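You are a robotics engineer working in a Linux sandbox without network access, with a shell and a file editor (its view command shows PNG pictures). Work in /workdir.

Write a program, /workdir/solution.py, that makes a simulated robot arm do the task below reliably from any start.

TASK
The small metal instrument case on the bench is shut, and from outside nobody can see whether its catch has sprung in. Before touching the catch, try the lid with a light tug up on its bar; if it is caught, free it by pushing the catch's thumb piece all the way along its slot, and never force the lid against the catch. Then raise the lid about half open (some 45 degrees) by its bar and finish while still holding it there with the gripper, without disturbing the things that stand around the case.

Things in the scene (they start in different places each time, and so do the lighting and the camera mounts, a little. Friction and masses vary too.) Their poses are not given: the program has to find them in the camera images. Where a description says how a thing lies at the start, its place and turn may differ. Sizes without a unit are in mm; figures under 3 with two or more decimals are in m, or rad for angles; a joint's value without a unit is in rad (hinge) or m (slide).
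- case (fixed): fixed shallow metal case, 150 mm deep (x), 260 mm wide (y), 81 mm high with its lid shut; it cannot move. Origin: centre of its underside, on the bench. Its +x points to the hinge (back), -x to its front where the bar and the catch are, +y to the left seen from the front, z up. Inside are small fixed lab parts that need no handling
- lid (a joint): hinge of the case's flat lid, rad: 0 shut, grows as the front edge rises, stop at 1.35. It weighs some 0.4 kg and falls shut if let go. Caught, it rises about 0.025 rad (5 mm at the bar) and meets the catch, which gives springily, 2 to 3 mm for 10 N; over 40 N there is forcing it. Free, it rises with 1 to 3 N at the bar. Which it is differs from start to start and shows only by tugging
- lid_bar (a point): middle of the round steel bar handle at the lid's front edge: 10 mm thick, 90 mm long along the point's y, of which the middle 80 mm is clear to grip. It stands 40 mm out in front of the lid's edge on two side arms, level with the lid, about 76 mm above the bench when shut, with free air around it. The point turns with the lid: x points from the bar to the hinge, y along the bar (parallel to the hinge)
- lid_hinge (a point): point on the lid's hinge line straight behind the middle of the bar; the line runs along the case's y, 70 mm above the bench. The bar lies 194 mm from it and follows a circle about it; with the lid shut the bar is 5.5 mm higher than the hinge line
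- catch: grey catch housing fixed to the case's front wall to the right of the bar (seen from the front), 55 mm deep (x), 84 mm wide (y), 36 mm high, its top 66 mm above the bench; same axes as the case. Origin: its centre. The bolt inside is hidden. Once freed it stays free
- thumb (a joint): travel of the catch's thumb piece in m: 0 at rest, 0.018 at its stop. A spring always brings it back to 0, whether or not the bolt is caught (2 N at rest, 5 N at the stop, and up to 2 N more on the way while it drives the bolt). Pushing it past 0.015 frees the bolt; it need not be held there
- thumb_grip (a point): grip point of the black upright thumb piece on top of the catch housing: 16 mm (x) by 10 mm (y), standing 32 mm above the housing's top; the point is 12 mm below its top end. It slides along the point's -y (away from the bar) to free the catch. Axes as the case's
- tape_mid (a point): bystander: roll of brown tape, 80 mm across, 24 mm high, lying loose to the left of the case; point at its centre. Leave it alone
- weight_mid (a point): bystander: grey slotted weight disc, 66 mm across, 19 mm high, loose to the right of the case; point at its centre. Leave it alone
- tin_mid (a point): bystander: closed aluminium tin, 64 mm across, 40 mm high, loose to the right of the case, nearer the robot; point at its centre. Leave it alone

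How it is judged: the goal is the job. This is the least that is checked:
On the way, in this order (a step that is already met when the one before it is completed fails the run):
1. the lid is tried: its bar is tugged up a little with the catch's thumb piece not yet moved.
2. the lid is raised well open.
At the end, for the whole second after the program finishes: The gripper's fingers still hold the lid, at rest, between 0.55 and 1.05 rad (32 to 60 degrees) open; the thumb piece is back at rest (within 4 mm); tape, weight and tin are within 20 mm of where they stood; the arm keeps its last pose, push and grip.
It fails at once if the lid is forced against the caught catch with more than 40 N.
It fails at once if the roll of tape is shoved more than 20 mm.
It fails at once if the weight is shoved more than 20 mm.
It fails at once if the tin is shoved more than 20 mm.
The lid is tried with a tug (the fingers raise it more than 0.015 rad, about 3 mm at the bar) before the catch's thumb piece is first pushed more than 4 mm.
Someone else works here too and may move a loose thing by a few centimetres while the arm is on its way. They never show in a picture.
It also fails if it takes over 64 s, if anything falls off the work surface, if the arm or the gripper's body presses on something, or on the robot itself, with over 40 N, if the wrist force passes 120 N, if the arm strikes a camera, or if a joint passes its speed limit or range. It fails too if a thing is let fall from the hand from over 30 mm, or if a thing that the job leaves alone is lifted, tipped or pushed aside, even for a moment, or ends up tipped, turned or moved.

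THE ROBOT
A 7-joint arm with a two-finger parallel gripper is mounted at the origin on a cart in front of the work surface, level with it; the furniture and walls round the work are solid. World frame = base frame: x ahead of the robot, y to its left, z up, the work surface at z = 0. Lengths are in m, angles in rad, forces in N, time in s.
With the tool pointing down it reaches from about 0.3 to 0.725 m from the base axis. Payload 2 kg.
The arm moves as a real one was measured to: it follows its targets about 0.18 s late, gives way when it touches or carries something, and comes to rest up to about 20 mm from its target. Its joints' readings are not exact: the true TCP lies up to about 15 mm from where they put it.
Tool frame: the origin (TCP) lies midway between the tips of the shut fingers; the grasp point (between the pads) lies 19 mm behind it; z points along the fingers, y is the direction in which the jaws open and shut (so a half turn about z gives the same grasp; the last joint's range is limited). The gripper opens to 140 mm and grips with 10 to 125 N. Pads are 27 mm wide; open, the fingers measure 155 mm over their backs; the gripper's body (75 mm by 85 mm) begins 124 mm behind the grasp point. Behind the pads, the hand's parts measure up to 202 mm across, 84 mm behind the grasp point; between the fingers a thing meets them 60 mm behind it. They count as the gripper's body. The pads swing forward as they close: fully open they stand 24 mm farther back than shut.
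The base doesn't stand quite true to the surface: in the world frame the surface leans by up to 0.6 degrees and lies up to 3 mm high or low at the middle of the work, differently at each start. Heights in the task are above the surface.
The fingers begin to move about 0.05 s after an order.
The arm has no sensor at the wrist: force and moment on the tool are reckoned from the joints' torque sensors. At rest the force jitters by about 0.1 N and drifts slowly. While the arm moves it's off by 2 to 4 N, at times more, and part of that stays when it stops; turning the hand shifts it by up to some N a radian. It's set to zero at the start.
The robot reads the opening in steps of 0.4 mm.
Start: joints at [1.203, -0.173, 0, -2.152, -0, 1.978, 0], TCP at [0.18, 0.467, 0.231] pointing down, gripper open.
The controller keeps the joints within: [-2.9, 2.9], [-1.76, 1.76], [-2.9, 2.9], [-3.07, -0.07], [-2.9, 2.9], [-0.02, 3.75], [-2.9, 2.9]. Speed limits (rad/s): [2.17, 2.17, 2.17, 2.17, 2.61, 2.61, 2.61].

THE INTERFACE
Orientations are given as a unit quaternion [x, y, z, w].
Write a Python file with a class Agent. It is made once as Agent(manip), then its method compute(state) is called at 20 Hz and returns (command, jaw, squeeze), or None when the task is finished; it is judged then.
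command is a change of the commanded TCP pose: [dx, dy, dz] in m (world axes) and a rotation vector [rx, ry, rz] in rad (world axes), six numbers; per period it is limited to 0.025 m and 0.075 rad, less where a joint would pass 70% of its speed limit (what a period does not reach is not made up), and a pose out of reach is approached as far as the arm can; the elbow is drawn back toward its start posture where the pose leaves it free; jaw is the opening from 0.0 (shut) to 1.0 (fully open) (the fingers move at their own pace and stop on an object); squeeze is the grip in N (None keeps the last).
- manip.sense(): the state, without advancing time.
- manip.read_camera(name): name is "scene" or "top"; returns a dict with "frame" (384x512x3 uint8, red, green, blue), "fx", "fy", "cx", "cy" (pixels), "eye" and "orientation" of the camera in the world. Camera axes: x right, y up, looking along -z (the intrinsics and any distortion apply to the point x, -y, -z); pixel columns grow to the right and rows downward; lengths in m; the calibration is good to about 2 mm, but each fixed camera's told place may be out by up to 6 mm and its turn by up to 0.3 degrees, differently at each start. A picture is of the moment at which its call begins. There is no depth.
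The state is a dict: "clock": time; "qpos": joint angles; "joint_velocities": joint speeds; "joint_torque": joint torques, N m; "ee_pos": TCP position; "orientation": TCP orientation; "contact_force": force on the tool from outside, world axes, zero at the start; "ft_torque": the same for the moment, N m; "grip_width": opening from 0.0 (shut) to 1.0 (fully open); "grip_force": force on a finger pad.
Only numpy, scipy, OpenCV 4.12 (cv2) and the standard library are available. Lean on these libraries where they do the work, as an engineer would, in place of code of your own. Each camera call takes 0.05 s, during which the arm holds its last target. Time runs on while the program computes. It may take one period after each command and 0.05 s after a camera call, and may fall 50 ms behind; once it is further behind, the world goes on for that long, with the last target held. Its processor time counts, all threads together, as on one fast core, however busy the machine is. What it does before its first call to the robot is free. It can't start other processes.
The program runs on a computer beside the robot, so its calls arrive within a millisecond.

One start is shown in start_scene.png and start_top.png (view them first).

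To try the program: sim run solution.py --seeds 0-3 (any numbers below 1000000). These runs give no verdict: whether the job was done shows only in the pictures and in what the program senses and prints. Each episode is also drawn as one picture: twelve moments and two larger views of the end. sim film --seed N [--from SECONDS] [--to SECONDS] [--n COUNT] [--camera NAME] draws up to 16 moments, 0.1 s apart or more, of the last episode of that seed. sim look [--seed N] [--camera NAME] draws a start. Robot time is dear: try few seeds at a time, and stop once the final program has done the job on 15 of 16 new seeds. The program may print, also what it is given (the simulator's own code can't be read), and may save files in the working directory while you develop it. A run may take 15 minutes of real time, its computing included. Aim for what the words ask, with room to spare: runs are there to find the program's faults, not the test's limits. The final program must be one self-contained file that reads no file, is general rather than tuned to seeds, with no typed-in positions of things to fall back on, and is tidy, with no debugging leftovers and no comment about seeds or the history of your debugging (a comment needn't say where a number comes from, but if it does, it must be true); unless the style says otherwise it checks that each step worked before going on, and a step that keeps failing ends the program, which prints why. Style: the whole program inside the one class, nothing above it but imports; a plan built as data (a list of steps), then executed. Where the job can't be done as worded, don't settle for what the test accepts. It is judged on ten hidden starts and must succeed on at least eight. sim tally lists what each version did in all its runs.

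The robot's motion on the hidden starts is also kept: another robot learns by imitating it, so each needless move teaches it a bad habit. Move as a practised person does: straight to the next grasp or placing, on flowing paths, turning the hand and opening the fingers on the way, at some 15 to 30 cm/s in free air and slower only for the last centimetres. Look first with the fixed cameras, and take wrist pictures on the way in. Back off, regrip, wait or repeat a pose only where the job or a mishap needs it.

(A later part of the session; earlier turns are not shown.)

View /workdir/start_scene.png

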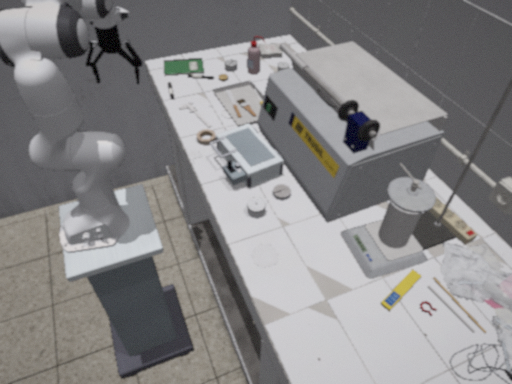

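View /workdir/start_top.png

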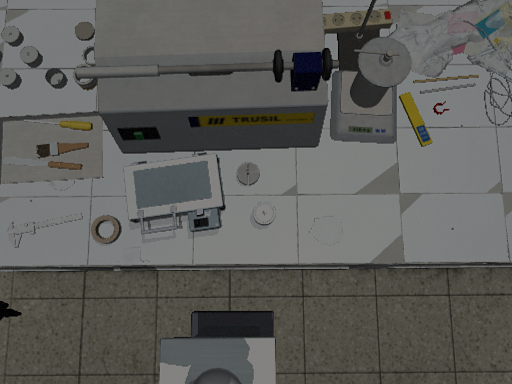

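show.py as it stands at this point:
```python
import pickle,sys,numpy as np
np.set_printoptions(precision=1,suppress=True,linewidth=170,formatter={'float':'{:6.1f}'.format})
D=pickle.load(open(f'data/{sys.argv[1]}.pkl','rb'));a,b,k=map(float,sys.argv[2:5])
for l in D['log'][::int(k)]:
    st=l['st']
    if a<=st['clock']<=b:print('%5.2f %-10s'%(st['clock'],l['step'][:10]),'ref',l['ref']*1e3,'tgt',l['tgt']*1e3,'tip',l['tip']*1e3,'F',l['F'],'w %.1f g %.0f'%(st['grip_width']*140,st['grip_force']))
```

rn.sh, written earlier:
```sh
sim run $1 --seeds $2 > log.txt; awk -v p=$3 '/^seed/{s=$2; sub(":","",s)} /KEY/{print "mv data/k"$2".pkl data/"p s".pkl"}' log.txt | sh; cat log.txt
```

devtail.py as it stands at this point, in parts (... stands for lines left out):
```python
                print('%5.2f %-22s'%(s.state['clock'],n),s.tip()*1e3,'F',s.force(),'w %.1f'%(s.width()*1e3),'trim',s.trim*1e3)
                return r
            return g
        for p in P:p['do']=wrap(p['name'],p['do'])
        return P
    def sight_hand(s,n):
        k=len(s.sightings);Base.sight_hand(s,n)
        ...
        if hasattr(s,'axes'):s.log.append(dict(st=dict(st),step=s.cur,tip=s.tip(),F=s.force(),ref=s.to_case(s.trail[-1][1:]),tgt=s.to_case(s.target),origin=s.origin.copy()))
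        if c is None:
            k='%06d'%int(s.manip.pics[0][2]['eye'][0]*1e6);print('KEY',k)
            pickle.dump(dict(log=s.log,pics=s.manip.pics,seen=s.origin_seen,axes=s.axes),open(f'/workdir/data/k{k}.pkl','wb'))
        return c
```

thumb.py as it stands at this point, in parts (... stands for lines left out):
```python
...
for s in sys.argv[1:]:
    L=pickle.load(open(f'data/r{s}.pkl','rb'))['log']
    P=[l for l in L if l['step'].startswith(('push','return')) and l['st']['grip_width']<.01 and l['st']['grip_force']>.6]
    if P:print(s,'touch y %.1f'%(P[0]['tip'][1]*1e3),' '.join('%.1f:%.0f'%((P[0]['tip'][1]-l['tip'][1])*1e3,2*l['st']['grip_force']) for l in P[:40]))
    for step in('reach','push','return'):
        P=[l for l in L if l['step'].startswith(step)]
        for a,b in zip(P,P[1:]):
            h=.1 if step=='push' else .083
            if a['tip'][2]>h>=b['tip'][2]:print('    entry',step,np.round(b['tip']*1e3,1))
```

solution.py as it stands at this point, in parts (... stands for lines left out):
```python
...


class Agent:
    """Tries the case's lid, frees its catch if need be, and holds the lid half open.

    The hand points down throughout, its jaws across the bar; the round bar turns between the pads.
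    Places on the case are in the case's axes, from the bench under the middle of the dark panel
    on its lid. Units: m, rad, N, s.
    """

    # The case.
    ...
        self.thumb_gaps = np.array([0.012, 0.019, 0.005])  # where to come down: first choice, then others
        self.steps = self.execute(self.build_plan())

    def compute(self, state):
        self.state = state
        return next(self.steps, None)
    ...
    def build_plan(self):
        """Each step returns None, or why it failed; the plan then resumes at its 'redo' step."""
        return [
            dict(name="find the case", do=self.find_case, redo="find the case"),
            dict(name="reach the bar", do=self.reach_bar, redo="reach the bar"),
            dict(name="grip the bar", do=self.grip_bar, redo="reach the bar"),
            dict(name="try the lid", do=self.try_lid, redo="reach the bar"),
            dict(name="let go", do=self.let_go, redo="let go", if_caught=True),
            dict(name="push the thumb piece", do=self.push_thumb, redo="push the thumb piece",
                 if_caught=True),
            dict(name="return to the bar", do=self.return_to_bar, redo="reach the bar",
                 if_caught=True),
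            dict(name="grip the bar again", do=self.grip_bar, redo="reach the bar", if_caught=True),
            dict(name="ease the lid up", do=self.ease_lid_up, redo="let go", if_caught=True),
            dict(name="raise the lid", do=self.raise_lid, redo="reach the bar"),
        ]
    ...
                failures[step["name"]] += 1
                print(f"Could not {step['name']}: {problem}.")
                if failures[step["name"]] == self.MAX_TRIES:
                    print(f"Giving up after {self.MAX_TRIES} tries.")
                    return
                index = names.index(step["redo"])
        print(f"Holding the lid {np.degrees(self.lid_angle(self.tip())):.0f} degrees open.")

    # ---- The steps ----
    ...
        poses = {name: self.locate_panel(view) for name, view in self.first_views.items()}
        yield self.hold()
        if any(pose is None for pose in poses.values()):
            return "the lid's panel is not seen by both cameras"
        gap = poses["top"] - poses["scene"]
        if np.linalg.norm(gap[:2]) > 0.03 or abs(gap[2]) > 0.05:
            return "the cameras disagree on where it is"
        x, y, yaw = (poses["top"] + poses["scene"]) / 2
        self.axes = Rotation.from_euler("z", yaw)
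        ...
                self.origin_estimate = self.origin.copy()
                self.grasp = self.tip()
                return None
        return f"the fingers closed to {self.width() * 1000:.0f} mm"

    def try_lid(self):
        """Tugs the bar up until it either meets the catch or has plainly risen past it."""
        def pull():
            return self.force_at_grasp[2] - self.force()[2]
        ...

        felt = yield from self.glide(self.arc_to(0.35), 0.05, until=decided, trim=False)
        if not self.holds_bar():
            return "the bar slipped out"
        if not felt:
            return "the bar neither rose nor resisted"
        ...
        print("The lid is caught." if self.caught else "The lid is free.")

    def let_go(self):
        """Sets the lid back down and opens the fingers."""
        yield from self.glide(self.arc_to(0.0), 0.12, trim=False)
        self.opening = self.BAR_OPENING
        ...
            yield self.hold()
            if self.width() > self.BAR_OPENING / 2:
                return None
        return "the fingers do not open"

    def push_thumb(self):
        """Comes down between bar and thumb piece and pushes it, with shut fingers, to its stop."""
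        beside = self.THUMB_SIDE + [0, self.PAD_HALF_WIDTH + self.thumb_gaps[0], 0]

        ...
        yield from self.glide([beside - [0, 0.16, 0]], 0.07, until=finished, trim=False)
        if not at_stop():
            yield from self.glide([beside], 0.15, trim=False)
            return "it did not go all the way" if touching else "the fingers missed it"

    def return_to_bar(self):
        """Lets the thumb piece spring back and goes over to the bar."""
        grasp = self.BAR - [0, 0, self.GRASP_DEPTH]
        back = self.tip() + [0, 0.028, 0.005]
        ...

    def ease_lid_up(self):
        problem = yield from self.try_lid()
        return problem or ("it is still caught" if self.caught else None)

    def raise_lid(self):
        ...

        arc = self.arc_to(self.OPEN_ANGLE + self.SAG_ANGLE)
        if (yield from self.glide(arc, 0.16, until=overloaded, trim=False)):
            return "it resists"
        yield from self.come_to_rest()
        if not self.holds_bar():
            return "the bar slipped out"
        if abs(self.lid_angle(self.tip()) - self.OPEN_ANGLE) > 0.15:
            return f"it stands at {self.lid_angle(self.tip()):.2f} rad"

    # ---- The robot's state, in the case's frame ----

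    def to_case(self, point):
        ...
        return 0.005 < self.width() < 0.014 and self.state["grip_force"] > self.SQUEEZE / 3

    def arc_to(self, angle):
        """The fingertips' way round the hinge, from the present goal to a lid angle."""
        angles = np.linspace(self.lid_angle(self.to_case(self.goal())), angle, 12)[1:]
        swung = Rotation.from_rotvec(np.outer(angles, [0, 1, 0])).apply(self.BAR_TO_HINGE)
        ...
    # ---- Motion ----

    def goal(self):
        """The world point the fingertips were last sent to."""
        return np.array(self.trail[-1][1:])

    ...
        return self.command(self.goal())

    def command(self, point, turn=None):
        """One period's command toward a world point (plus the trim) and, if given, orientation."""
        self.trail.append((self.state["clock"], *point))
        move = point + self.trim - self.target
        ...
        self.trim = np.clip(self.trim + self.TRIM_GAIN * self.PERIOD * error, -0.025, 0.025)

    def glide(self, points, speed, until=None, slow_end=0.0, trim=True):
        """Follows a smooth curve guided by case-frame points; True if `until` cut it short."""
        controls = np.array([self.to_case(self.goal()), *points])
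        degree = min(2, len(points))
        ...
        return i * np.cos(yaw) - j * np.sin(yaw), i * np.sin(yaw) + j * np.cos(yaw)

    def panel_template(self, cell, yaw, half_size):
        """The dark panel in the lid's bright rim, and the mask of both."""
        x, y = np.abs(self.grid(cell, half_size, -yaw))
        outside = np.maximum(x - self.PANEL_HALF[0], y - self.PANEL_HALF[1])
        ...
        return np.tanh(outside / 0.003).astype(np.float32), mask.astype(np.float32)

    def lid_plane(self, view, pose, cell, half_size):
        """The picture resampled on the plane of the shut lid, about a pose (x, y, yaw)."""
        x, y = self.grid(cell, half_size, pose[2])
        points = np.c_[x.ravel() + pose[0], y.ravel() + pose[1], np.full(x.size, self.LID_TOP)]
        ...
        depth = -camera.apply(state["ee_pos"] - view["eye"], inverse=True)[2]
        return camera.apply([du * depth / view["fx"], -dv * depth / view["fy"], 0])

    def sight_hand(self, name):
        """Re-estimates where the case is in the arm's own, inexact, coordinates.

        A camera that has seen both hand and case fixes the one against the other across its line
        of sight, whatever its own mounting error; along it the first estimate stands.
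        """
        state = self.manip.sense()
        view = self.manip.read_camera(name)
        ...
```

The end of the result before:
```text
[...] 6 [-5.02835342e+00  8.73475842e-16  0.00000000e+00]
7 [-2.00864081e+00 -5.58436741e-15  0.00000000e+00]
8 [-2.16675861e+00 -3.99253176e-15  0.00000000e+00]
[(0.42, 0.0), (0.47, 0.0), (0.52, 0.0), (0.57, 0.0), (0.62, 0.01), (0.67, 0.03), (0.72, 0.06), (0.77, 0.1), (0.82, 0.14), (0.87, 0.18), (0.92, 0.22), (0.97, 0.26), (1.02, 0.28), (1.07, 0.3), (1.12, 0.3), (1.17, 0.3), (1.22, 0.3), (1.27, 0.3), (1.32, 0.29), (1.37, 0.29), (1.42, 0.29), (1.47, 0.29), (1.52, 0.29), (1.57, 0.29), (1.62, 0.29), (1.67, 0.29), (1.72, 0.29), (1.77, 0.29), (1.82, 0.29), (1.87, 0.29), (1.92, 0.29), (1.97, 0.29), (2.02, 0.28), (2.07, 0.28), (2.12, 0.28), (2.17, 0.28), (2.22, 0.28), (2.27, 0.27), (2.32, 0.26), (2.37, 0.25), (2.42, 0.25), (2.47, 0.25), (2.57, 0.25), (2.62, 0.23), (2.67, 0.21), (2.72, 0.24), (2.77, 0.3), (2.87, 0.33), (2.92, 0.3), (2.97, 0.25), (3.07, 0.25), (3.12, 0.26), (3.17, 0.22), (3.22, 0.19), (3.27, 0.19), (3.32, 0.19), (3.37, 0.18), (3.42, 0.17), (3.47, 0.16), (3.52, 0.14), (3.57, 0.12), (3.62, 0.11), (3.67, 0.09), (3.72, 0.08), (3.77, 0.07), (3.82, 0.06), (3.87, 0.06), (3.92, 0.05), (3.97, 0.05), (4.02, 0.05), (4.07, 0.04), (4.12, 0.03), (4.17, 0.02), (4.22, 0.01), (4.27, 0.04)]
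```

```bash
cd /workdir; cat > solution.py <<'E'
import cv2
import numpy as np
from scipy.interpolate import BSpline
from scipy.spatial.transform import Rotation


class Agent:
    """Tries the case's lid, frees its catch if need be, and holds the lid half open.

    The hand points down throughout, its jaws across the bar; the round bar turns between the pads.
    Places on the case are in the case's axes, from the bench under the middle of the dark panel
    on its lid. Units: m, rad, N, s.
    """

    # The case.
    LID_TOP = 0.081
    PANEL_HALF = (0.0535, 0.1035)
    RIM_HALF = (0.065, 0.120)
    BAR = np.array([-0.119, 0.050, 0.0755])
    BAR_TO_HINGE = np.array([0.194, 0.0, -0.0055])
    THUMB_SIDE = np.array([-0.1145, -0.0505, 0.083])  # on the face that is pushed
    THUMB_FREEING_TRAVEL = 0.015
    OPEN_ANGLE = np.radians(45)

    # The hand.
    HAND_DOWN = Rotation.from_matrix([[0, 1, 0], [1, 0, 0], [0, 0, -1]])
    FULL_OPENING = 0.140
    BAR_OPENING = 0.036  # puts the inner finger midway between bar and lid
    PAD_HALF_WIDTH = 0.0135
    TIP_AT_BAR = BAR - [0, 0, 0.019]
    SQUEEZE = 30.0
    # One half of the hand's outline at BAR_OPENING, as slabs, in mm: both ends (out from the
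    # tool's axis, back from the fingertips), half thickness, half width.
    HAND_SLABS = (
        ((21, 1), (21, 68), 2, 10.5),
        ((26, 36), (27, 72), 3, 6),
        ((20, 74), (40, 77), 4, 7),
        ((27, 70), (12, 160), 4, 13),
        ((41.5, 75), (55, 165), 4, 11),
        ((0, 155), (0, 230), 34, 13),
    )

    # Motion.
    PERIOD = 0.05
    LAG = 0.2
    MAX_STEP = 0.024
    MAX_TURN = 0.06
    ACCELERATION = 0.6
    LANDING_SPEED = 0.06
    TRIM_GAIN = 1.8
    CLEAR_HEIGHT = 0.125  # fingertips pass over the bar and the thumb piece
    SAG_ANGLE = 0.06  # the arm gives way under the lid

    # Touch.
    BUMP_FORCE = 12.0
    CAUGHT_FORCE = 9.0
    LID_FORCE_LIMIT = 20.0
    TRIED_RISE = 0.004
    FREE_RISE = 0.014
    PAD_TOUCH_FORCE = 0.6
    THUMB_STOP_FORCE = 9.0
    THUMB_FORCE_LIMIT = 42.0  # the bolt can take some 30 N to shift

    MAX_TRIES = 3

    def __init__(self, manip):
        cv2.setNumThreads(1)
        self.manip = manip
        self.state = None
        self.hand_corners = self.slab_corners()
        self.panel_templates = {yaw: self.panel_template(0.004, yaw, (25, 37))
                                for yaw in np.arange(-0.7, 0.71, 0.05)}
        self.opening = self.FULL_OPENING
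        self.caught = False
        self.thumb_gaps = np.array([0.010, 0.017, 0.003])  # room left beside it: first choice first
        self.commands = self.execute(self.build_plan())

    def compute(self, state):
        self.state = state
        return next(self.commands, None)

    # ---- The plan ----

    def build_plan(self):
        """Rows: name, action, whether only for a caught lid, the step to resume at if it fails.

        An action yields commands and returns None, or the reason why it failed.
        """
        return [
            ("find the case", self.find_case, False, "find the case"),
            ("reach the bar", self.reach_bar, False, "reach the bar"),
            ("grip the bar", self.grip_bar, False, "reach the bar"),
            ("try the lid", self.try_lid, False, "reach the bar"),
            ("let go", self.let_go, True, "let go"),
            ("push the thumb piece", self.push_thumb, True, "push the thumb piece"),
            ("return to the bar", self.return_to_bar, True, "reach the bar"),
            ("grip the bar again", self.grip_bar, True, "reach the bar"),
            ("ease the lid up", self.ease_lid_up, True, "let go"),
            ("raise the lid", self.raise_lid, False, "reach the bar"),
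        ]

    def execute(self, plan):
        self.target = self.state["ee_pos"].copy()
        self.target_turn = Rotation.from_quat(self.state["orientation"])
        self.trim = np.zeros(3)
        self.trail = [(self.state["clock"], *self.target)]
        names = [step[0] for step in plan]
        failures = dict.fromkeys(names, 0)
        index = 0
        while index < len(plan):
            name, action, only_if_caught, resume_at = plan[index]
            index += 1
            if only_if_caught and not self.caught:
                continue
            problem = yield from action()
            if problem:
                failures[name] += 1
                print(f"Could not {name}: {problem}.")
                if failures[name] == self.MAX_TRIES:
                    print(f"Giving up after {self.MAX_TRIES} tries.")
                    return
                index = names.index(resume_at)
        print(f"Holding the lid {np.degrees(self.lid_angle(self.tip())):.0f} degrees open.")

    # ---- The steps ----

    def find_case(self):
        top_view = self.manip.read_camera("top")
        self.background = self.manip.read_camera("scene")
        from_top, from_scene = self.locate_panel(top_view), self.locate_panel(self.background)
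        yield self.hold()
        if from_top is None or from_scene is None:
            return "the lid's panel is not seen by both cameras"
        gap = from_top - from_scene
        if np.linalg.norm(gap[:2]) > 0.03 or abs(gap[2]) > 0.05:
            return "the cameras disagree on where it is"
        x, y, yaw = (from_top + from_scene) / 2
        self.axes = Rotation.from_euler("z", yaw)
        self.origin = np.array([x, y, 0.0])
        self.origin_estimate = self.origin.copy()
        self.origin_in_scene = np.r_[from_scene[:2], 0.0]
        self.evidence = [(np.eye(3) / 0.006, self.origin.copy())]

    def reach_bar(self):
        """Flies in, sighting the hand on the way, and lowers a finger on either side of the bar."""
        if self.holds_bar():
            yield from self.let_go()
        self.opening = self.BAR_OPENING
        if self.tip()[2] < self.CLEAR_HEIGHT:
            yield from self.glide([self.above(self.tip(), 0.045)], 0.15)
        look_distances = [0.24, 0.18, 0.13]

        def look_at_hand():
            if look_distances and np.linalg.norm(self.tip() - self.TIP_AT_BAR) < look_distances[0]:
                look_distances.pop(0)
                self.sight_hand()

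        path = [self.above(self.BAR, 0.045), self.above(self.BAR, -0.015), self.TIP_AT_BAR]
        return (yield from self.descend(path, 0.28, look_at_hand, trim=True))

    def grip_bar(self):
        self.opening = 0.0
        self.force_before_grip = self.force()
        for _ in range(20):
            yield self.hold()
            if self.holds_bar():
                # Closing has centred the hand on the bar, which pins down the case's x.
                self.origin += self.axes.apply([self.tip()[0] - self.BAR[0], 0, 0])
                self.origin_estimate = self.origin.copy()
                self.grasp = self.tip()
                return None
        return f"the fingers closed to {self.width() * 1000:.0f} mm"

    def try_lid(self):
        """Tugs the bar up until it either meets the catch or has plainly risen past it."""
        def verdict():
            pull = self.force_before_grip[2] - self.force()[2]
            rise = self.tip()[2] - self.grasp[2]
            if rise > self.TRIED_RISE and pull > self.CAUGHT_FORCE:
                return "caught"
            if pull > self.LID_FORCE_LIMIT:
                return "stuck"
            return "free" if rise > self.FREE_RISE else None

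        yield from self.glide(self.arc_to(0.35), 0.05, until=verdict)
        if not self.holds_bar():
            return "the bar slipped out"
        if verdict() not in ("caught", "free"):
            return "the bar does not rise"
        self.caught = verdict() == "caught"
        print(f"The lid is {verdict()}.")

    def let_go(self):
        """Sets the lid back down and opens the fingers."""
        yield from self.glide(self.arc_to(0.0), 0.12)
        self.opening = self.BAR_OPENING
        for _ in range(20):
            yield self.hold()
            if self.width() > self.BAR_OPENING / 2:
                return None
        return "the fingers do not open"

    def push_thumb(self):
        """Comes down between bar and thumb piece and pushes it, with shut fingers, to its stop."""
        beside = self.THUMB_SIDE + [0, self.PAD_HALF_WIDTH + self.thumb_gaps[0], 0]
        path = [self.above(self.tip()), self.above(beside), beside]
        problem = yield from self.descend(path, 0.16, lambda: self.set_opening_when_clear(0.0))
        if problem:
            self.thumb_gaps = np.roll(self.thumb_gaps, -1)
            return problem

        unloaded = self.force()[1]
        touching = []  # the fingers' y since they met the thumb piece

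        def at_stop():
            """The bolt resists as firmly as the stop does, so the travel must be there too."""
            return (len(touching) > 1
                    and touching[0] - touching[-1] > self.THUMB_FREEING_TRAVEL
                    and touching[-2] - touching[-1] < 0.001
                    and self.force()[1] - unloaded > self.THUMB_STOP_FORCE)

        def finished():
            if self.state["grip_force"] > self.PAD_TOUCH_FORCE:
                touching.append(self.tip()[1])
            overshot = beside[1] - self.tip()[1] > 0.055
            return at_stop() or overshot or self.force()[1] - unloaded > self.THUMB_FORCE_LIMIT

        # The arm is soft: to press firmly, its target has to run far ahead of the fingers.
        yield from self.glide([beside - [0, 0.2, 0]], 0.07, until=finished)
        pushed_home = at_stop()
        yield from self.stop_pressing()
        if not pushed_home:
            yield from self.glide([beside], 0.1)
            return "it did not reach its stop" if touching else "the fingers missed it"

    def return_to_bar(self):
        """Lets the thumb piece spring back and goes over to the bar."""
        back = self.tip() + [0, 0.030, 0.005]
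        path = [back, self.above(back + [0, 0.005, 0]), self.above(self.BAR, 0.005),
                self.above(self.BAR, -0.025), self.TIP_AT_BAR]
        return (yield from self.descend(
            path, 0.16, lambda: self.set_opening_when_clear(self.BAR_OPENING)))

    def ease_lid_up(self):
        problem = yield from self.try_lid()
        return problem or ("it is still caught" if self.caught else None)

    def raise_lid(self):
        def overloaded():
            return np.linalg.norm(self.force() - self.force_before_grip) > self.LID_FORCE_LIMIT

        arc = self.arc_to(self.OPEN_ANGLE + self.SAG_ANGLE)
        if (yield from self.glide(arc, 0.16, until=overloaded)):
            return "it resists"
        yield from self.come_to_rest()
        if not self.holds_bar():
            return "the bar slipped out"
        angle = self.lid_angle(self.tip())
        if abs(angle - self.OPEN_ANGLE) > 0.15:
            return f"it stands at {angle:.2f} rad"

    # ---- The robot's state, in the case's frame ----

    def to_case(self, point):
        return self.axes.apply(point - self.origin, inverse=True)

    def tip(self):
        return self.to_case(self.state["ee_pos"])

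    def force(self):
        return self.axes.apply(self.state["contact_force"], inverse=True)

    def width(self):
        return self.state["grip_width"] * self.FULL_OPENING

    def holds_bar(self):
        return 0.005 < self.width() < 0.012 and self.state["grip_force"] > self.SQUEEZE / 3

    def lid_angle(self, tip):
        x, _, z = tip - self.grasp - self.BAR_TO_HINGE
        return np.arctan2(z, -x) - np.arctan2(-self.BAR_TO_HINGE[2], self.BAR_TO_HINGE[0])

    def arc_to(self, angle):
        """The fingertips' way round the hinge, from the present goal to a lid angle."""
        angles = np.linspace(self.lid_angle(self.to_case(self.goal())), angle, 12)[1:]
        swung = Rotation.from_rotvec(np.outer(angles, [0, 1, 0])).apply(self.BAR_TO_HINGE)
        return self.grasp + self.BAR_TO_HINGE - swung

    def above(self, point, extra=0.0):
        return np.array([point[0], point[1], self.CLEAR_HEIGHT + extra])

    # ---- Motion ----

    def goal(self):
        """The world point the fingertips were last sent to."""
        return np.array(self.trail[-1][1:])

    def hold(self):
        return self.command(self.goal())

    def command(self, point, turn=None):
        """One period's command toward a world point (plus the trim) and, if given, orientation."""
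        self.trail.append((self.state["clock"], *point))
        move = point + self.trim - self.target
        move *= self.MAX_STEP / max(np.linalg.norm(move), self.MAX_STEP)
        spin = np.zeros(3) if turn is None else (turn * self.target_turn.inv()).as_rotvec()
        spin *= self.MAX_TURN / max(np.linalg.norm(spin), self.MAX_TURN)
        self.target = self.target + move
        self.target_turn = Rotation.from_rotvec(spin) * self.target_turn
        return np.r_[move, spin], self.opening / self.FULL_OPENING, self.SQUEEZE

    def set_opening_when_clear(self, opening):
        if self.tip()[2] > self.BAR[2] + 0.02:
            self.opening = opening

    def update_trim(self):
        """Integrates away the arm's tracking error. Only for use in free air."""
        times, *track = np.array(self.trail[-20:]).T
        due, before = (np.array([np.interp(self.state["clock"] - lag, times, c) for c in track])
                       for lag in (self.LAG, self.LAG + self.PERIOD))
        error = due - self.state["ee_pos"]
        velocity = (due - before) / self.PERIOD
        # Along the path, at speed, the error is mostly timing.
        error -= velocity * (error @ velocity) / (velocity @ velocity + 0.04 ** 2)
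        self.trim = np.clip(self.trim + self.TRIM_GAIN * self.PERIOD * error, -0.025, 0.025)

    def glide(self, points, speed, until=None, slow_end=0.0, trim=False):
        """Follows a smooth curve guided by case-frame points; True if `until` cut it short."""
        controls = np.array([self.to_case(self.goal()), *points])
        degree = min(2, len(points))
        knots = np.r_[[0] * degree, np.linspace(0, 1, len(controls) - degree + 1), [1] * degree]
        curve = BSpline(knots, controls, degree)(np.linspace(0, 1, 200))
        along = np.r_[0, np.cumsum(np.linalg.norm(np.diff(curve, axis=0), axis=1))]
        first_turn = self.target_turn
        spin = (self.axes * self.HAND_DOWN * first_turn.inv()).as_rotvec()
        done, pace, then = 0.0, 0.0, self.state["clock"] - self.PERIOD
        while done < along[-1]:
            if until and until():
                return True
            dt, then = min(self.state["clock"] - then, 2 * self.PERIOD), self.state["clock"]
            left = along[-1] - done
            pace = min(speed, pace + self.ACCELERATION * dt,
                       np.sqrt(self.LANDING_SPEED ** 2 + self.ACCELERATION * max(left - slow_end, 0)),
                       np.sqrt(2 * self.ACCELERATION * left))
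            done += pace * dt
            self.origin += 0.3 * (self.origin_estimate - self.origin)
            if trim:
                self.update_trim()
            point = self.origin + self.axes.apply([np.interp(done, along, c) for c in curve.T])
            share = min(1.0, done / (0.7 * along[-1]))
            yield self.command(point, Rotation.from_rotvec(share * spin) * first_turn)
        return False

    def descend(self, path, speed, on_the_way, trim=False):
        """Glides down into a narrow place; draws back if the fingers land on something."""
        unloaded = self.state["contact_force"][2]

        def bumped():
            on_the_way()
            going_down = self.goal()[2] < self.state["ee_pos"][2]
            return going_down and self.state["contact_force"][2] - unloaded > self.BUMP_FORCE

        hit = yield from self.glide(path, speed, until=bumped, slow_end=0.025, trim=trim)
        for _ in range(20):
            if hit or bumped():
                break
            if np.linalg.norm(self.tip() - path[-1]) < 0.005:
                return None
            self.update_trim()
            yield self.hold()
        yield from self.glide([self.above(self.tip())], 0.15)
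        return "the fingers were held up on the way down"

    def stop_pressing(self):
        """Draws the target, which ran ahead sideways, back to where the fingers are."""
        x, _, z = self.to_case(self.goal())
        point = self.origin + self.axes.apply([x, self.tip()[1], z])
        while np.linalg.norm(point + self.trim - self.target) > 1e-6:
            yield self.command(point)

    def come_to_rest(self):
        for _ in range(20):
            before = self.tip()
            yield self.hold()
            if np.linalg.norm(self.tip() - before) < 0.0002:
                return

    # ---- Vision ----

    @staticmethod
    def project(view, points):
        camera = Rotation.from_quat(view["orientation"])
        x, y, z = camera.apply(points - view["eye"], inverse=True).T
        return np.c_[view["cx"] - view["fx"] * x / z, view["cy"] + view["fy"] * y / z]

    @staticmethod
    def grey(view):
        return cv2.cvtColor(view["frame"], cv2.COLOR_RGB2GRAY).astype(np.float32)

    @staticmethod
    def grid(cell, half_size, yaw):
        """Offsets (x, y) of a turned grid's cells from its middle; the row number grows with x."""
        i, j = np.mgrid[-half_size[0]:half_size[0] + 1, -half_size[1]:half_size[1] + 1] * cell
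        return i * np.cos(yaw) - j * np.sin(yaw), i * np.sin(yaw) + j * np.cos(yaw)

    def panel_template(self, cell, yaw, half_size):
        """The dark panel in the lid's bright rim, and the mask of both."""
        x, y = np.abs(self.grid(cell, half_size, -yaw))
        outside = np.maximum(x - self.PANEL_HALF[0], y - self.PANEL_HALF[1])
        mask = (x < self.RIM_HALF[0]) & (y < self.RIM_HALF[1])
        return np.tanh(outside / 0.003).astype(np.float32), mask.astype(np.float32)

    def lid_plane(self, view, pose, cell, half_size):
        """The picture resampled on the plane of the shut lid, about a pose (x, y, yaw)."""
        x, y = self.grid(cell, half_size, pose[2])
        points = np.c_[x.ravel() + pose[0], y.ravel() + pose[1], np.full(x.size, self.LID_TOP)]
        pixels = self.project(view, points).reshape(*x.shape, 2).astype(np.float32)
        return cv2.remap(self.grey(view), pixels, None, cv2.INTER_LINEAR)

    def locate_panel(self, view):
        """The panel's (x, y, yaw), searched for over the bench in front of the arm, or None."""
        middle, cell, half_size = np.array([0.56, 0.0, 0.0]), 0.004, np.array([55, 125])
        plane = self.lid_plane(view, middle, cell, half_size)
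        matches = []
        for yaw, (template, mask) in self.panel_templates.items():
            scores = cv2.matchTemplate(plane, template, cv2.TM_CCOEFF_NORMED, mask=mask)
            _, score, _, (col, row) = cv2.minMaxLoc(np.nan_to_num(scores, posinf=0, neginf=0))
            offset = (np.array([row, col]) + np.array(template.shape) // 2 - half_size) * cell
            matches.append((score, *offset, yaw))
        return self.refine_panel(view, middle + max(matches)[1:])

    def refine_panel(self, view, pose):
        cell, half_size, margin = 0.002, np.array([32, 59]), 8
        template, _ = self.panel_template(cell, 0.0, half_size)
        plane = self.lid_plane(view, pose, cell, half_size + margin)
        try:
            score, warp = cv2.findTransformECC(
                template, plane, np.float32([[1, 0, margin], [0, 1, margin]]), cv2.MOTION_EUCLIDEAN,
                (cv2.TERM_CRITERIA_COUNT | cv2.TERM_CRITERIA_EPS, 30, 1e-5), None, 3)
        except cv2.error:
            return None
        shift = ((warp @ np.r_[half_size[::-1], 1])[::-1] - half_size - margin) * cell
        x, y, _ = Rotation.from_euler("z", pose[2]).apply(np.r_[shift, 0])
        return pose + [x, y, np.arctan2(warp[0, 1], warp[0, 0])] if score > 0.7 else None

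    def slab_corners(self):
        """The corners, eight to a slab, of both halves of the hand, in the tool frame."""
        corners = []
        for start, end, thickness, width in self.HAND_SLABS:
            dy, dz = np.subtract(end, start)
            normal = np.array([dz, -dy]) * thickness / np.hypot(dy, dz)
            outline = [point + sign * normal for point in (start, end) for sign in (1, -1)]
            corners += [(x, side * y, -z)
                        for side in (1, -1) for y, z in outline for x in (width, -width)]
        return np.array(corners) / 1000

    def hand_shift(self, view, state):
        """The fingers' offset, across the line of sight, from where the joints put them, or None."""
        zoom, reach = 4, 8
        corners = Rotation.from_quat(state["orientation"]).apply(self.hand_corners)
        pixels = self.project(view, corners + state["ee_pos"])
        fingers = pixels[self.hand_corners[:, 2] > -0.1]
        low = np.floor(fingers.min(axis=0)) - 5
        size = (np.ceil(fingers.max(axis=0)) + 6 - low).astype(int)
        outline = np.zeros(size[::-1] * zoom, np.float32)
        for slab in ((pixels - low + 0.5) * zoom - 0.5).reshape(-1, 8, 2):
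            cv2.fillConvexPoly(outline, cv2.convexHull(np.int32(np.round(slab * 16))), 1.0, shift=4)
        outline = cv2.GaussianBlur(outline, (0, 0), zoom)

        def window(picture):
            patch = cv2.getRectSubPix(self.grey(picture), size + 2 * reach, low + (size - 1) / 2)
            return cv2.resize(patch, None, fx=zoom, fy=zoom, interpolation=cv2.INTER_CUBIC)

        # Least squares over all shifts: the picture is the background with black fingers laid on.
        now, behind = window(view), window(self.background)
        contrast = behind - np.float32(np.percentile(now, 3))
        change = cv2.matchTemplate((behind - now) ** 2, np.ones_like(outline), cv2.TM_CCORR)
        seen = cv2.matchTemplate((behind - now) * contrast, outline, cv2.TM_CCORR)
        expected = cv2.matchTemplate(contrast ** 2, outline ** 2, cv2.TM_CCORR)
        col, row = cv2.minMaxLoc(change - 2 * seen + expected)[2]
        du, dv = np.array([col, row]) / zoom - reach
        if max(abs(du), abs(dv)) > reach - 1 or not 0.7 < seen[row, col] / expected[row, col] < 1.6:
            return None
        camera = Rotation.from_quat(view["orientation"])
        depth = -camera.apply(state["ee_pos"] - view["eye"], inverse=True)[2]
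        return camera.apply([du * depth / view["fx"], -dv * depth / view["fy"], 0])

    def sight_hand(self):
        """Re-estimates where the case is in the arm's own, inexact, coordinates.

        A camera that has seen both hand and case fixes the one against the other across its line
        of sight, whatever its own mounting error; along that line the first estimate stands.
        """
        state = self.manip.sense()
        view = self.manip.read_camera("scene")
        shift = self.hand_shift(view, state)
        if shift is None:
            return
        ray = state["ee_pos"] - view["eye"]
        across = np.eye(3) - np.outer(ray, ray) / (ray @ ray)
        self.evidence.append((across / 0.002, self.origin_in_scene - shift))
        self.origin_estimate = np.linalg.lstsq(
            np.vstack([weight for weight, _ in self.evidence]),
            np.concatenate([weight @ origin for weight, origin in self.evidence]), rcond=None)[0]
E
python - <<'E'
s=open('devtail.py').read()
s=s.replace("""        for p in P:p['do']=wrap(p['name'],p['do'])
        return P""","""        return [(p[0],wrap(p[0],p[1]),*p[2:]) for p in P]""")
a=s.index("    def sight_hand");b=s.index("    def compute")
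s=s[:a]+"""    def sight_hand(s):
        k=len(s.evidence);Base.sight_hand(s)
        print('   sight' if len(s.evidence)>k else '   NOT SEEN',(s.origin_estimate-s.evidence[0][1])*1e3)
"""+s[b:]
s=s.replace("seen=s.origin_seen,","")
open('devtail.py','w').write(s)
s=open('thumb.py').read()
s=s.replace("' '.join('%.1f:%.0f'%((P[0]['tip'][1]-l['tip'][1])*1e3,2*l['st']['grip_force']) for l in P[:40]))","'bolt N %.0f'%max(2*l['st']['grip_force'] for l in P[:np.argmin([l['tip'][1] for l in P])] if P[0]['tip'][1]-l['tip'][1]<.014),'travel %.1f'%((P[0]['tip'][1]-min(l['tip'][1] for l in P))*1e3),'x',round(P[0]['tip'][0]*1e3,1))")
s=s.replace("for step in('reach'","""a=[l for l in L if l['step']=='reach the bar'][-1];T=[l for l in L if l['step']=='try the lid']
    print(s,'xerr %.1f'%((T[0]['origin']-a['origin'])[0]*1e3),'tug max pull %.1f'%max(a['F'][2]-l['F'][2] for l in T),'rise %.1f'%((T[-1]['tip'][2]-T[0]['tip'][2])*1e3))
    for step in('reach'""").replace("if a['tip'][2]>h>=b['tip'][2]:","if a['tip'][2]>h>=b['tip'][2] and b['ref'][2]<h-.005:")
open('thumb.py','w').write(s)
E
cat solution.py devtail.py > dev.py; sh rn.sh dev.py 6 r | grep -v -e KEY -e drawn -e find; python thumb.py 6; python show.py r6 5.5 12.6 2;  sh rn.sh dev.py 9-12 r | grep -v -e KEY -e drawn -e find -e sight; python thumb.py 9 10 11 12
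```

```text
seed 6: ran (14.82 s, 0.22 s of it while the program computed)
  peaks (forces smoothed over 0.04 s; joint_speed as a share of its limit): {'wrist_N': 33.02, 'joint_speed': 0.34}
  printed:
       sight [ 5.9 -2.7 -1.6]
       sight [ 5.7 -3.8 -2.3]
       sight [ 5.3 -4.0 -2.5]
     4.07 reach the bar          [-118.5   46.9   59.6] F [-1.3  0.7  0.1] w 36.0 trim [ 6.5 -2.4 -0.6]
     4.27 grip the bar           [-119.0   47.8   56.4] F [-4.9  1.3  0.6] w 8.3 trim [ 6.5 -2.4 -0.6]
    The lid is caught.
     5.02 try the lid            [-118.3   47.8   63.8] F [-4.6  0.7 -9.4] w 8.3 trim [ 6.5 -2.4 -0.6]
     5.57 let go                 [-118.8   47.8   57.7] F [-2.6 -0.7  0.8] w 18.2 trim [ 6.5 -2.4 -0.6]
     9.32 push the thumb piece   [-118.3  -60.9   82.9] F [-6.5  8.9 10.0] w 0.0 trim [ 7.8 -2.7 -0.6]
    11.22 return to the bar      [-115.1   52.7   56.9] F [-1.1 -0.2  0.7] w 36.0 trim [ 6.4 -3.8 -0.9]
    11.42 grip the bar again     [-119.0   52.2   54.7] F [-1.8  3.9 -0.2] w 8.7 trim [ 6.4 -3.8 -0.9]
    The lid is free.
    12.27 ease the lid up        [-117.6   52.0   69.8] F [-4.6  0.9 -2.9] w 8.7 trim [ 6.4 -3.8 -0.9]
    13.52 raise the lid          [-57.6  50.0 193.4] F [-6.4  0.2  1.3] w 8.3 trim [ 6.4 -3.8 -0.9]
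    Holding the lid 46 degrees open.
1 run
6 touch y -45.4 bolt N 31 travel 17.9 x -117.4
6 xerr -5.1 tug max pull 5.4 rise 6.0
    entry reach [-116.3   49.2   81.8]
    entry push [-121.   -24.8   99. ]
    entry return [-115.1   53.1   82.6]
 5.52 let go     ref [-119.0   47.8   56.4] tgt [-112.7   45.0   55.8] tip [-118.8   47.8   59.0] F [  -2.2    1.5   -0.1] w 8.3 g 30
 5.62 push the t ref [-119.0   47.7   60.9] tgt [-112.7   45.0   60.3] tip [-118.7   47.5   56.9] F [  -1.7   -0.2    1.2] w 30.9 g 0
 5.72 push the t ref [-118.9   47.3   71.4] tgt [-112.6   44.5   70.8] tip [-118.6   46.8   56.4] F [  -1.6   -0.0    1.3] w 36.0 g 0
 5.82 push the t ref [-118.8   45.4   86.8] tgt [-112.5   42.6   86.2] tip [-118.7   46.4   56.5] F [  -2.1    0.0    0.6] w 36.0 g 0
 5.92 push the t ref [-118.5   41.1  102.2] tgt [-112.2   38.3  101.5] tip [-116.7   45.9   59.1] F [  -2.1    0.0   -0.8] w 36.0 g 0
 6.02 push the t ref [-117.9   32.8  115.7] tgt [-111.6   30.0  115.1] tip [-112.7   44.6   67.6] F [  -2.3    1.3   -1.9] w 36.0 g 0
 6.12 push the t ref [-117.1   19.3  123.9] tgt [-110.8   16.5  123.3] tip [-110.5   41.7   81.5] F [  -2.0    1.5   -0.9] w 36.0 g 0
 6.22 push the t ref [-116.2    3.4  124.6] tgt [-109.9    0.7  124.0] tip [-108.8   35.6   97.9] F [  -0.6    2.0    0.3] w 36.0 g 0
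 6.32 push the t ref [-115.5  -10.2  120.4] tgt [-109.2  -13.0  119.8] tip [-107.6   24.8  112.1] F [  -1.0    2.3    1.1] w 26.1 g 0
 6.42 push the t ref [-115.0  -18.7  113.2] tgt [-108.7  -21.5  112.6] tip [-107.8    9.8  120.0] F [  -3.1   -0.4    1.0] w 2.0 g 0
 6.52 push the t ref [-114.7  -22.8  106.4] tgt [-108.4  -25.6  105.8] tip [-110.2   -5.1  121.6] F [  -3.1    0.3    0.6] w 0.0 g 0
 6.62 push the t ref [-114.6  -24.8  100.7] tgt [-108.3  -27.6  100.1] tip [-115.0  -16.2  117.3] F [  -1.0   -0.3    0.1] w 0.0 g 0
 6.72 push the t ref [-114.6  -26.1   94.9] tgt [-108.3  -28.9   94.3] tip [-119.5  -22.3  110.1] F [  -0.8   -0.3   -0.0] w 0.0 g 0
 6.82 push the t ref [-114.5  -26.8   88.9] tgt [-108.2  -29.6   88.3] tip [-121.2  -24.4  102.6] F [  -1.5    0.9   -0.0] w 0.0 g 0
 6.92 push the t ref [-114.5  -27.0   83.0] tgt [-108.2  -29.8   82.4] tip [-120.6  -25.0   95.6] F [  -2.0    0.8    0.6] w 0.0 g 0
 7.02 push the t ref [-114.5  -27.0   83.0] tgt [-107.3  -30.1   82.4] tip [-119.5  -25.1   89.4] F [  -2.3    0.9    1.2] w 0.0 g 0
 7.12 push the t ref [-114.5  -28.5   83.0] tgt [-106.8  -31.7   82.4] tip [-118.7  -25.6   84.1] F [  -2.5    0.5    0.5] w 0.0 g 0
 7.22 push the t ref [-114.5  -35.0   83.0] tgt [-106.8  -38.2   82.4] tip [-118.7  -25.8   80.6] F [  -2.5   -0.2    1.2] w 0.0 g 0
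 7.32 push the t ref [-114.5  -42.0   83.0] tgt [-106.8  -45.2   82.4] tip [-118.5  -26.9   79.7] F [  -2.4    1.3    1.6] w 0.0 g 0
 7.42 push the t ref [-114.5  -49.0   83.0] tgt [-106.8  -52.2   82.4] tip [-117.9  -31.0   80.5] F [  -1.4    0.9    0.4] w 0.0 g 0
 7.52 push the t ref [-114.5  -56.0   83.0] tgt [-106.8  -59.2   82.4] tip [-117.6  -37.8   81.6] F [  -1.4    0.4    0.5] w 0.0 g 0
 7.62 push the t ref [-114.5  -63.0   83.0] tgt [-106.8  -66.2   82.4] tip [-117.4  -45.4   82.1] F [  -2.0    2.5    1.5] w 0.0 g 1
 7.72 push the t ref [-114.5  -70.0   83.0] tgt [-106.8  -73.2   82.4] tip [-117.1  -50.0   81.9] F [  -3.8    7.4    6.4] w 0.0 g 4
 7.82 push the t ref [-114.5  -77.0   83.0] tgt [-106.8  -80.2   82.4] tip [-117.1  -50.4   82.0] F [  -3.6    8.9    4.8] w -0.0 g 4
 7.92 push the t ref [-114.5  -84.0   83.0] tgt [-106.8  -87.2   82.4] tip [-117.3  -50.7   82.1] F [  -3.9   10.9    4.5] w -0.0 g 5
 8.02 push the t ref [-114.5  -91.0   83.0] tgt [-106.8  -94.2   82.4] tip [-117.4  -51.1   82.2] F [  -3.8   13.0    5.3] w -0.0 g 6
 8.12 push the t ref [-114.5  -98.0   83.0] tgt [-106.8 -101.2   82.4] tip [-117.6  -51.6   82.3] F [  -4.5   14.8    5.7] w -0.0 g 7
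 8.22 push the t ref [-114.5 -105.0   83.0] tgt [-106.8 -108.2   82.4] tip [-117.8  -52.0   82.4] F [  -4.7   16.6    6.3] w -0.0 g 8
 8.32 push the t ref [-114.5 -112.0   83.0] tgt [-106.8 -115.2   82.4] tip [-117.9  -52.4   82.5] F [  -4.4   19.4    6.1] w -0.0 g 9
 8.42 push the t ref [-114.5 -119.0   83.0] tgt [-106.8 -122.2   82.4] tip [-118.1  -52.7   82.6] F [  -4.6   21.4    6.6] w -0.0 g 10
 8.52 push the t ref [-114.5 -126.0   83.0] tgt [-106.8 -129.2   82.4] tip [-118.2  -53.2   82.7] F [  -4.8   23.6    7.3] w -0.0 g 11
 8.62 push the t ref [-114.5 -133.0   83.0] tgt [-106.8 -136.2   82.4] tip [-118.4  -53.6   82.8] F [  -4.8   25.9    8.0] w -0.0 g 12
 8.72 push the t ref [-114.5 -140.0   83.0] tgt [-106.8 -143.2   82.4] tip [-118.6  -54.0   82.9] F [  -5.0   28.1    8.1] w -0.0 g 13
 8.82 push the t ref [-114.5 -147.0   83.0] tgt [-106.8 -150.2   82.4] tip [-118.7  -54.4   83.0] F [  -5.6   29.9    8.9] w -0.0 g 14
 8.92 push the t ref [-114.5 -154.0   83.0] tgt [-106.8 -157.2   82.4] tip [-118.9  -54.8   83.2] F [  -5.7   31.3    8.9] w -0.0 g 15
 9.02 push the t ref [-114.5 -161.0   83.0] tgt [-106.8 -164.2   82.4] tip [-117.9  -62.4   83.3] F [  -1.4   12.3    7.1] w 0.0 g 14
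 9.12 push the t ref [-114.5  -63.2   83.0] tgt [-106.8 -116.2   82.4] tip [-118.3  -63.3   83.4] F [  -4.2   32.7    8.5] w 0.0 g 17
 9.22 push the t ref [-114.5  -63.2   83.0] tgt [-106.8  -68.2   82.4] tip [-118.1  -62.1   83.3] F [  -7.9   22.7   10.7] w 0.0 g 12
 9.32 return to  ref [-114.7  -61.7   83.2] tgt [-107.0  -64.9   82.6] tip [-118.3  -60.9   82.9] F [  -6.5    8.9   10.0] w 0.0 g 6
 9.42 return to  ref [-115.5  -54.4   84.7] tgt [-107.9  -57.6   84.1] tip [-115.7  -59.7   81.3] F [  -4.0    2.5    3.4] w 0.0 g 2
 9.52 return to  ref [-116.9  -41.8   89.3] tgt [-109.3  -45.0   88.6] tip [-112.6  -53.9   79.1] F [  -3.7    2.5    3.1] w 0.0 g 2
 9.62 return to  ref [-118.1  -30.4  100.0] tgt [-110.5  -33.6   99.4] tip [-111.6  -47.9   78.6] F [  -2.5    1.7    1.9] w 0.0 g 1
 9.72 return to  ref [-118.3  -24.8  114.8] tgt [-110.6  -28.0  114.2] tip [-111.3  -41.3   79.5] F [  -1.7    0.0   -1.4] w 0.0 g 0
 9.82 return to  ref [-118.4  -11.5  123.3] tgt [-110.7  -14.7  122.7] tip [-109.0  -36.3   85.7] F [  -2.8    0.5   -1.7] w 0.0 g 0
 9.92 return to  ref [-118.6    4.1  126.7] tgt [-110.9    0.9  126.1] tip [-103.7  -32.4   97.5] F [  -2.6    0.3   -1.2] w 0.0 g 0
10.02 return to  ref [-118.7   20.0  127.8] tgt [-111.1   16.8  127.2] tip [-100.7  -23.8  109.8] F [  -1.3    0.4    0.4] w 9.9 g 0
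10.12 return to  ref [-118.9   36.0  126.8] tgt [-111.2   32.8  126.1] tip [ -99.5   -9.7  118.5] F [  -2.3   -0.3    1.8] w 34.1 g 0
10.22 return to  ref [-119.0   49.2  118.9] tgt [-111.3   46.0  118.3] tip [ -99.1    7.4  122.4] F [  -1.1   -1.0    1.6] w 36.0 g 0
10.32 return to  ref [-119.0   50.0  103.7] tgt [-111.3   46.8  103.1] tip [-100.7   25.8  122.2] F [  -2.4   -0.1    1.5] w 36.0 g 0
10.42 return to  ref [-119.0   50.0   91.5] tgt [-111.3   46.8   90.9] tip [-105.0   42.3  117.7] F [  -2.9    0.8    2.2] w 36.0 g 0
10.52 return to  ref [-119.0   50.0   82.5] tgt [-111.3   46.8   81.9] tip [-108.9   50.6  108.5] F [  -1.4    1.7    1.7] w 36.0 g 0
10.62 return to  ref [-119.0   50.0   76.3] tgt [-111.3   46.8   75.7] tip [-112.5   52.4   97.5] F [  -2.5    0.8    1.6] w 36.0 g 0
10.72 return to  ref [-119.0   50.0   70.3] tgt [-111.3   46.8   69.7] tip [-114.7   53.0   87.0] F [  -3.5    0.3    1.6] w 36.0 g 0
10.82 return to  ref [-119.0   50.0   64.3] tgt [-111.3   46.8   63.7] tip [-115.4   53.1   78.6] F [  -2.1    0.6    0.8] w 36.0 g 0
10.92 return to  ref [-119.0   50.0   58.3] tgt [-111.3   46.8   57.7] tip [-115.3   53.0   72.0] F [  -2.8   -0.2    0.8] w 36.0 g 0
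11.02 return to  ref [-119.0   50.0   56.5] tgt [-111.7   46.6   55.8] tip [-114.9   52.7   66.3] F [  -3.5    0.2    0.4] w 36.0 g 0
11.12 return to  ref [-119.0   50.0   56.5] tgt [-112.5   46.1   55.7] tip [-114.7   52.7   60.9] F [  -2.2   -0.4    0.7] w 36.0 g 0
11.22 grip the b ref [-119.0   50.0   56.5] tgt [-112.9   45.8   55.6] tip [-115.1   52.7   56.9] F [  -1.1   -0.2    0.7] w 36.0 g 0
11.32 grip the b ref [-119.0   50.0   56.5] tgt [-112.9   45.8   55.6] tip [-115.5   52.6   55.1] F [  -1.2   -0.1    0.8] w 26.1 g 0
11.42 ease the l ref [-119.0   50.5   57.9] tgt [-112.9   46.3   57.0] tip [-119.0   52.2   54.7] F [  -1.8    3.9   -0.2] w 8.7 g 29
11.52 ease the l ref [-118.6   51.9   62.7] tgt [-112.5   47.7   61.8] tip [-119.0   52.4   54.6] F [  -2.2    2.4    1.7] w 8.7 g 29
11.62 ease the l ref [-118.2   52.2   67.7] tgt [-112.0   48.0   66.7] tip [-119.0   52.4   54.6] F [  -2.3    2.2    1.5] w 8.7 g 29
11.72 ease the l ref [-117.6   52.2   72.6] tgt [-111.5   48.0   71.7] tip [-118.9   52.3   54.7] F [  -2.0    2.1   -0.6] w 8.7 g 29
11.82 ease the l ref [-117.0   52.2   77.6] tgt [-110.8   48.0   76.6] tip [-118.7   52.3   55.1] F [  -3.7    2.3   -1.4] w 8.7 g 29
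11.92 ease the l ref [-116.2   52.2   82.5] tgt [-110.0   48.0   81.6] tip [-118.6   52.2   56.1] F [  -4.6    2.6   -1.5] w 8.7 g 29
12.02 ease the l ref [-115.3   52.2   87.4] tgt [-109.1   48.0   86.5] tip [-118.5   52.2   58.6] F [  -4.7    3.1   -2.0] w 8.7 g 29
12.12 ease the l ref [-114.2   52.2   92.3] tgt [-108.1   48.0   91.4] tip [-118.3   52.2   62.4] F [  -5.1    1.3   -3.0] w 8.7 g 29
12.22 ease the l ref [-113.0   52.2   97.2] tgt [-106.9   48.0   96.2] tip [-117.9   52.1   67.2] F [  -5.2    1.1   -3.6] w 8.7 g 29
12.32 raise the  ref [-111.8   52.2  101.5] tgt [-105.7   48.0  100.6] tip [-117.3   52.0   72.4] F [  -4.9    0.7   -2.8] w 8.7 g 29
12.42 raise the  ref [-108.7   52.2  111.5] tgt [-102.6   48.0  110.6] tip [-116.6   51.9   77.5] F [  -5.3    0.7   -1.2] w 8.7 g 29
12.52 raise the  ref [-103.2   52.2  126.0] tgt [ -97.0   48.0  125.1] tip [-115.9   51.9   82.4] F [  -4.2   -0.0   -1.5] w 8.7 g 29
seed 9: ran (13.49 s, 0.19 s of it while the program computed)
  peaks (forces smoothed over 0.04 s; joint_speed as a share of its limit): {'wrist_N': 28.96, 'joint_speed': 0.46}
  printed:
     3.14 reach the bar          [-118.3   49.1   59.2] F [ 0.7  1.6 -1.7] w 36.0 trim [ 5.3  1.7 -1.8]
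     3.34 grip the bar           [-119.0   48.7   55.2] F [-4.1  0.5 -1.8] w 8.3 trim [ 5.3  1.7 -1.8]
    The lid is caught.
     4.09 try the lid            [-118.5   48.8   62.9] F [  0.8   2.6 -13.3] w 8.3 trim [ 5.3  1.7 -1.8]
     4.64 let go                 [-118.9   48.7   56.4] F [ 0.1  1.1 -0.9] w 18.2 trim [ 5.3  1.7 -1.8]
     8.04 push the thumb piece   [-117.0  -58.8   81.7] F [-4.8  8.5  2.0] w 0.0 trim [ 5.4  1.4 -1.9]
     9.84 return to the bar      [-118.4   52.5   59.4] F [-1.0  0.9 -0.1] w 36.0 trim [ 5.4  0.9 -2.0]
    10.04 grip the bar again     [-119.0   52.0   54.8] F [-5.7  2.6  4.0] w 8.7 trim [ 5.4  0.9 -2.0]
    The lid is free.
    10.89 ease the lid up        [-118.0   51.9   69.4] F [-2.4  1.3 -4.0] w 8.3 trim [ 5.4  0.9 -2.0]
    12.19 raise the lid          [-58.7  50.1 192.7] F [-5.2 -1.5  0.8] w 8.3 trim [ 5.4  0.9 -2.0]
    Holding the lid 45 degrees open.
seed 10: ran (14.35 s, 0.2 s of it while the program computed)
  peaks (forces smoothed over 0.04 s; joint_speed as a share of its limit): {'wrist_N': 29.82, 'joint_speed': 0.32}
  printed:
     3.80 reach the bar          [-116.9   48.6   59.8] F [ 0.5 -0.3  1.5] w 36.0 trim [ 6.1 -0.4 -1.0]
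     4.00 grip the bar           [-119.0   48.6   56.0] F [-2.3 -1.2  1.2] w 8.3 trim [ 6.1 -0.4 -1.0]
    The lid is caught.
     4.75 try the lid            [-118.4   48.8   63.2] F [ -2.2  -1.4 -10.8] w 8.3 trim [ 6.1 -0.4 -1.0]
     5.30 let go                 [-118.8   48.8   57.2] F [-1.3 -1.0 -0.9] w 18.2 trim [ 6.1 -0.4 -1.0]
     8.85 push the thumb piece   [-116.3  -64.2   82.4] F [-5.4  9.1  4.7] w 0.0 trim [ 6.0 -0.5 -1.2]
    10.70 return to the bar      [-118.0   54.2   58.7] F [-1.1  0.0 -0.1] w 36.0 trim [ 5.5 -1.6 -1.3]
    10.90 grip the bar again     [-119.0   53.3   55.1] F [-4.9  0.4  3.0] w 8.7 trim [ 5.5 -1.6 -1.3]
    The lid is free.
    11.80 ease the lid up        [-117.7   53.2   71.1] F [-3.7 -1.3 -3.7] w 8.3 trim [ 5.5 -1.6 -1.3]
    13.05 raise the lid          [-58.7  51.0 192.7] F [-5.8 -2.6  2.0] w 8.3 trim [ 5.5 -1.6 -1.3]
    Holding the lid 45 degrees open.
seed 11: ran (13.65 s, 0.2 s of it while the program computed)
  peaks (forces smoothed over 0.04 s; joint_speed as a share of its limit): {'wrist_N': 28.5, 'joint_speed': 0.38}
  printed:
     3.40 reach the bar          [-117.7   48.7   59.9] F [ 0.7 -0.5 -0.1] w 36.0 trim [ 5.6  0.7 -1.1]
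     3.60 grip the bar           [-119.0   48.6   57.0] F [-2.2 -1.7  7.4] w 7.9 trim [ 5.6  0.7 -1.1]
    The lid is caught.
     4.35 try the lid            [-118.6   48.4   64.6] F [ 0.9  0.2 -9.9] w 7.9 trim [ 5.6  0.7 -1.1]
     4.95 let go                 [-119.0   47.9   57.8] F [ 1.4 -0.2  0.4] w 30.5 trim [ 5.6  0.7 -1.1]
     8.25 push the thumb piece   [-116.1  -52.7   82.6] F [-2.5  6.1  4.3] w 0.0 trim [ 5.5  0.5 -1.4]
    10.00 return to the bar      [-118.3   51.9   60.6] F [-1.5  0.3  1.2] w 36.0 trim [ 5.4  0.2 -1.5]
    10.20 grip the bar again     [-119.0   51.5   55.6] F [-5.0  0.9  7.6] w 8.3 trim [ 5.4  0.2 -1.5]
    The lid is free.
    11.05 ease the lid up        [-118.2   51.4   69.7] F [-1.6 -2.1 -2.1] w 8.3 trim [ 5.4  0.2 -1.5]
    12.35 raise the lid          [-60.4  49.3 193.8] F [-4.8 -3.2  3.6] w 7.9 trim [ 5.4  0.2 -1.5]
    Holding the lid 45 degrees open.
seed 12: ran (7.19 s, 0.19 s of it while the program computed)
  peaks (forces smoothed over 0.04 s; joint_speed as a share of its limit): {'wrist_N': 9.6, 'joint_speed': 0.32}
  printed:
     3.54 reach the bar          [-117.6   48.5   60.1] F [-2.4  0.7  0.7] w 36.0 trim [ 5.5  0.1 -1.3]
     3.74 grip the bar           [-119.0   48.4   56.8] F [-3.4  1.1  0.5] w 8.3 trim [ 5.5  0.1 -1.3]
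    The lid is free.
     4.59 try the lid            [-118.1   48.2   71.3] F [-5.7  1.3 -3.8] w 8.3 trim [ 5.5  0.1 -1.3]
     5.89 raise the lid          [-60.4  46.5 195.5] F [-7.7 -0.9  2.0] w 7.9 trim [ 5.5  0.1 -1.3]
    Holding the lid 45 degrees open.
4 run
9 touch y -42.0 bolt N 26 travel 19.5 x -116.6
9 xerr -3.8 tug max pull 9.6 rise 6.7
    entry reach [-120.    50.9   81.7]
    entry push [-115.2  -23.4   98.7]
    entry return [-119.3   52.6   81.2]
10 touch y -46.8 bolt N 26 travel 19.5 x -115.9
10 xerr -3.4 tug max pull 7.8 rise 5.8
    entry reach [-115.8   51.6   82.2]
    entry push [-113.8  -25.1   99.1]
    entry return [-118.8   54.4   79.6]
11 touch y -35.3 bolt N 26 travel 19.2 x -115.5
11 xerr 1.5 tug max pull 6.2 rise 6.1
    entry reach [-117.3   50.5   82.5]
    entry push [-114.6  -24.4   99. ]
    entry return [-119.2   51.7   83. ]
12 xerr -1.6 tug max pull 4.7 rise 12.0
    entry reach [-117.1   50.4   82.7]
```

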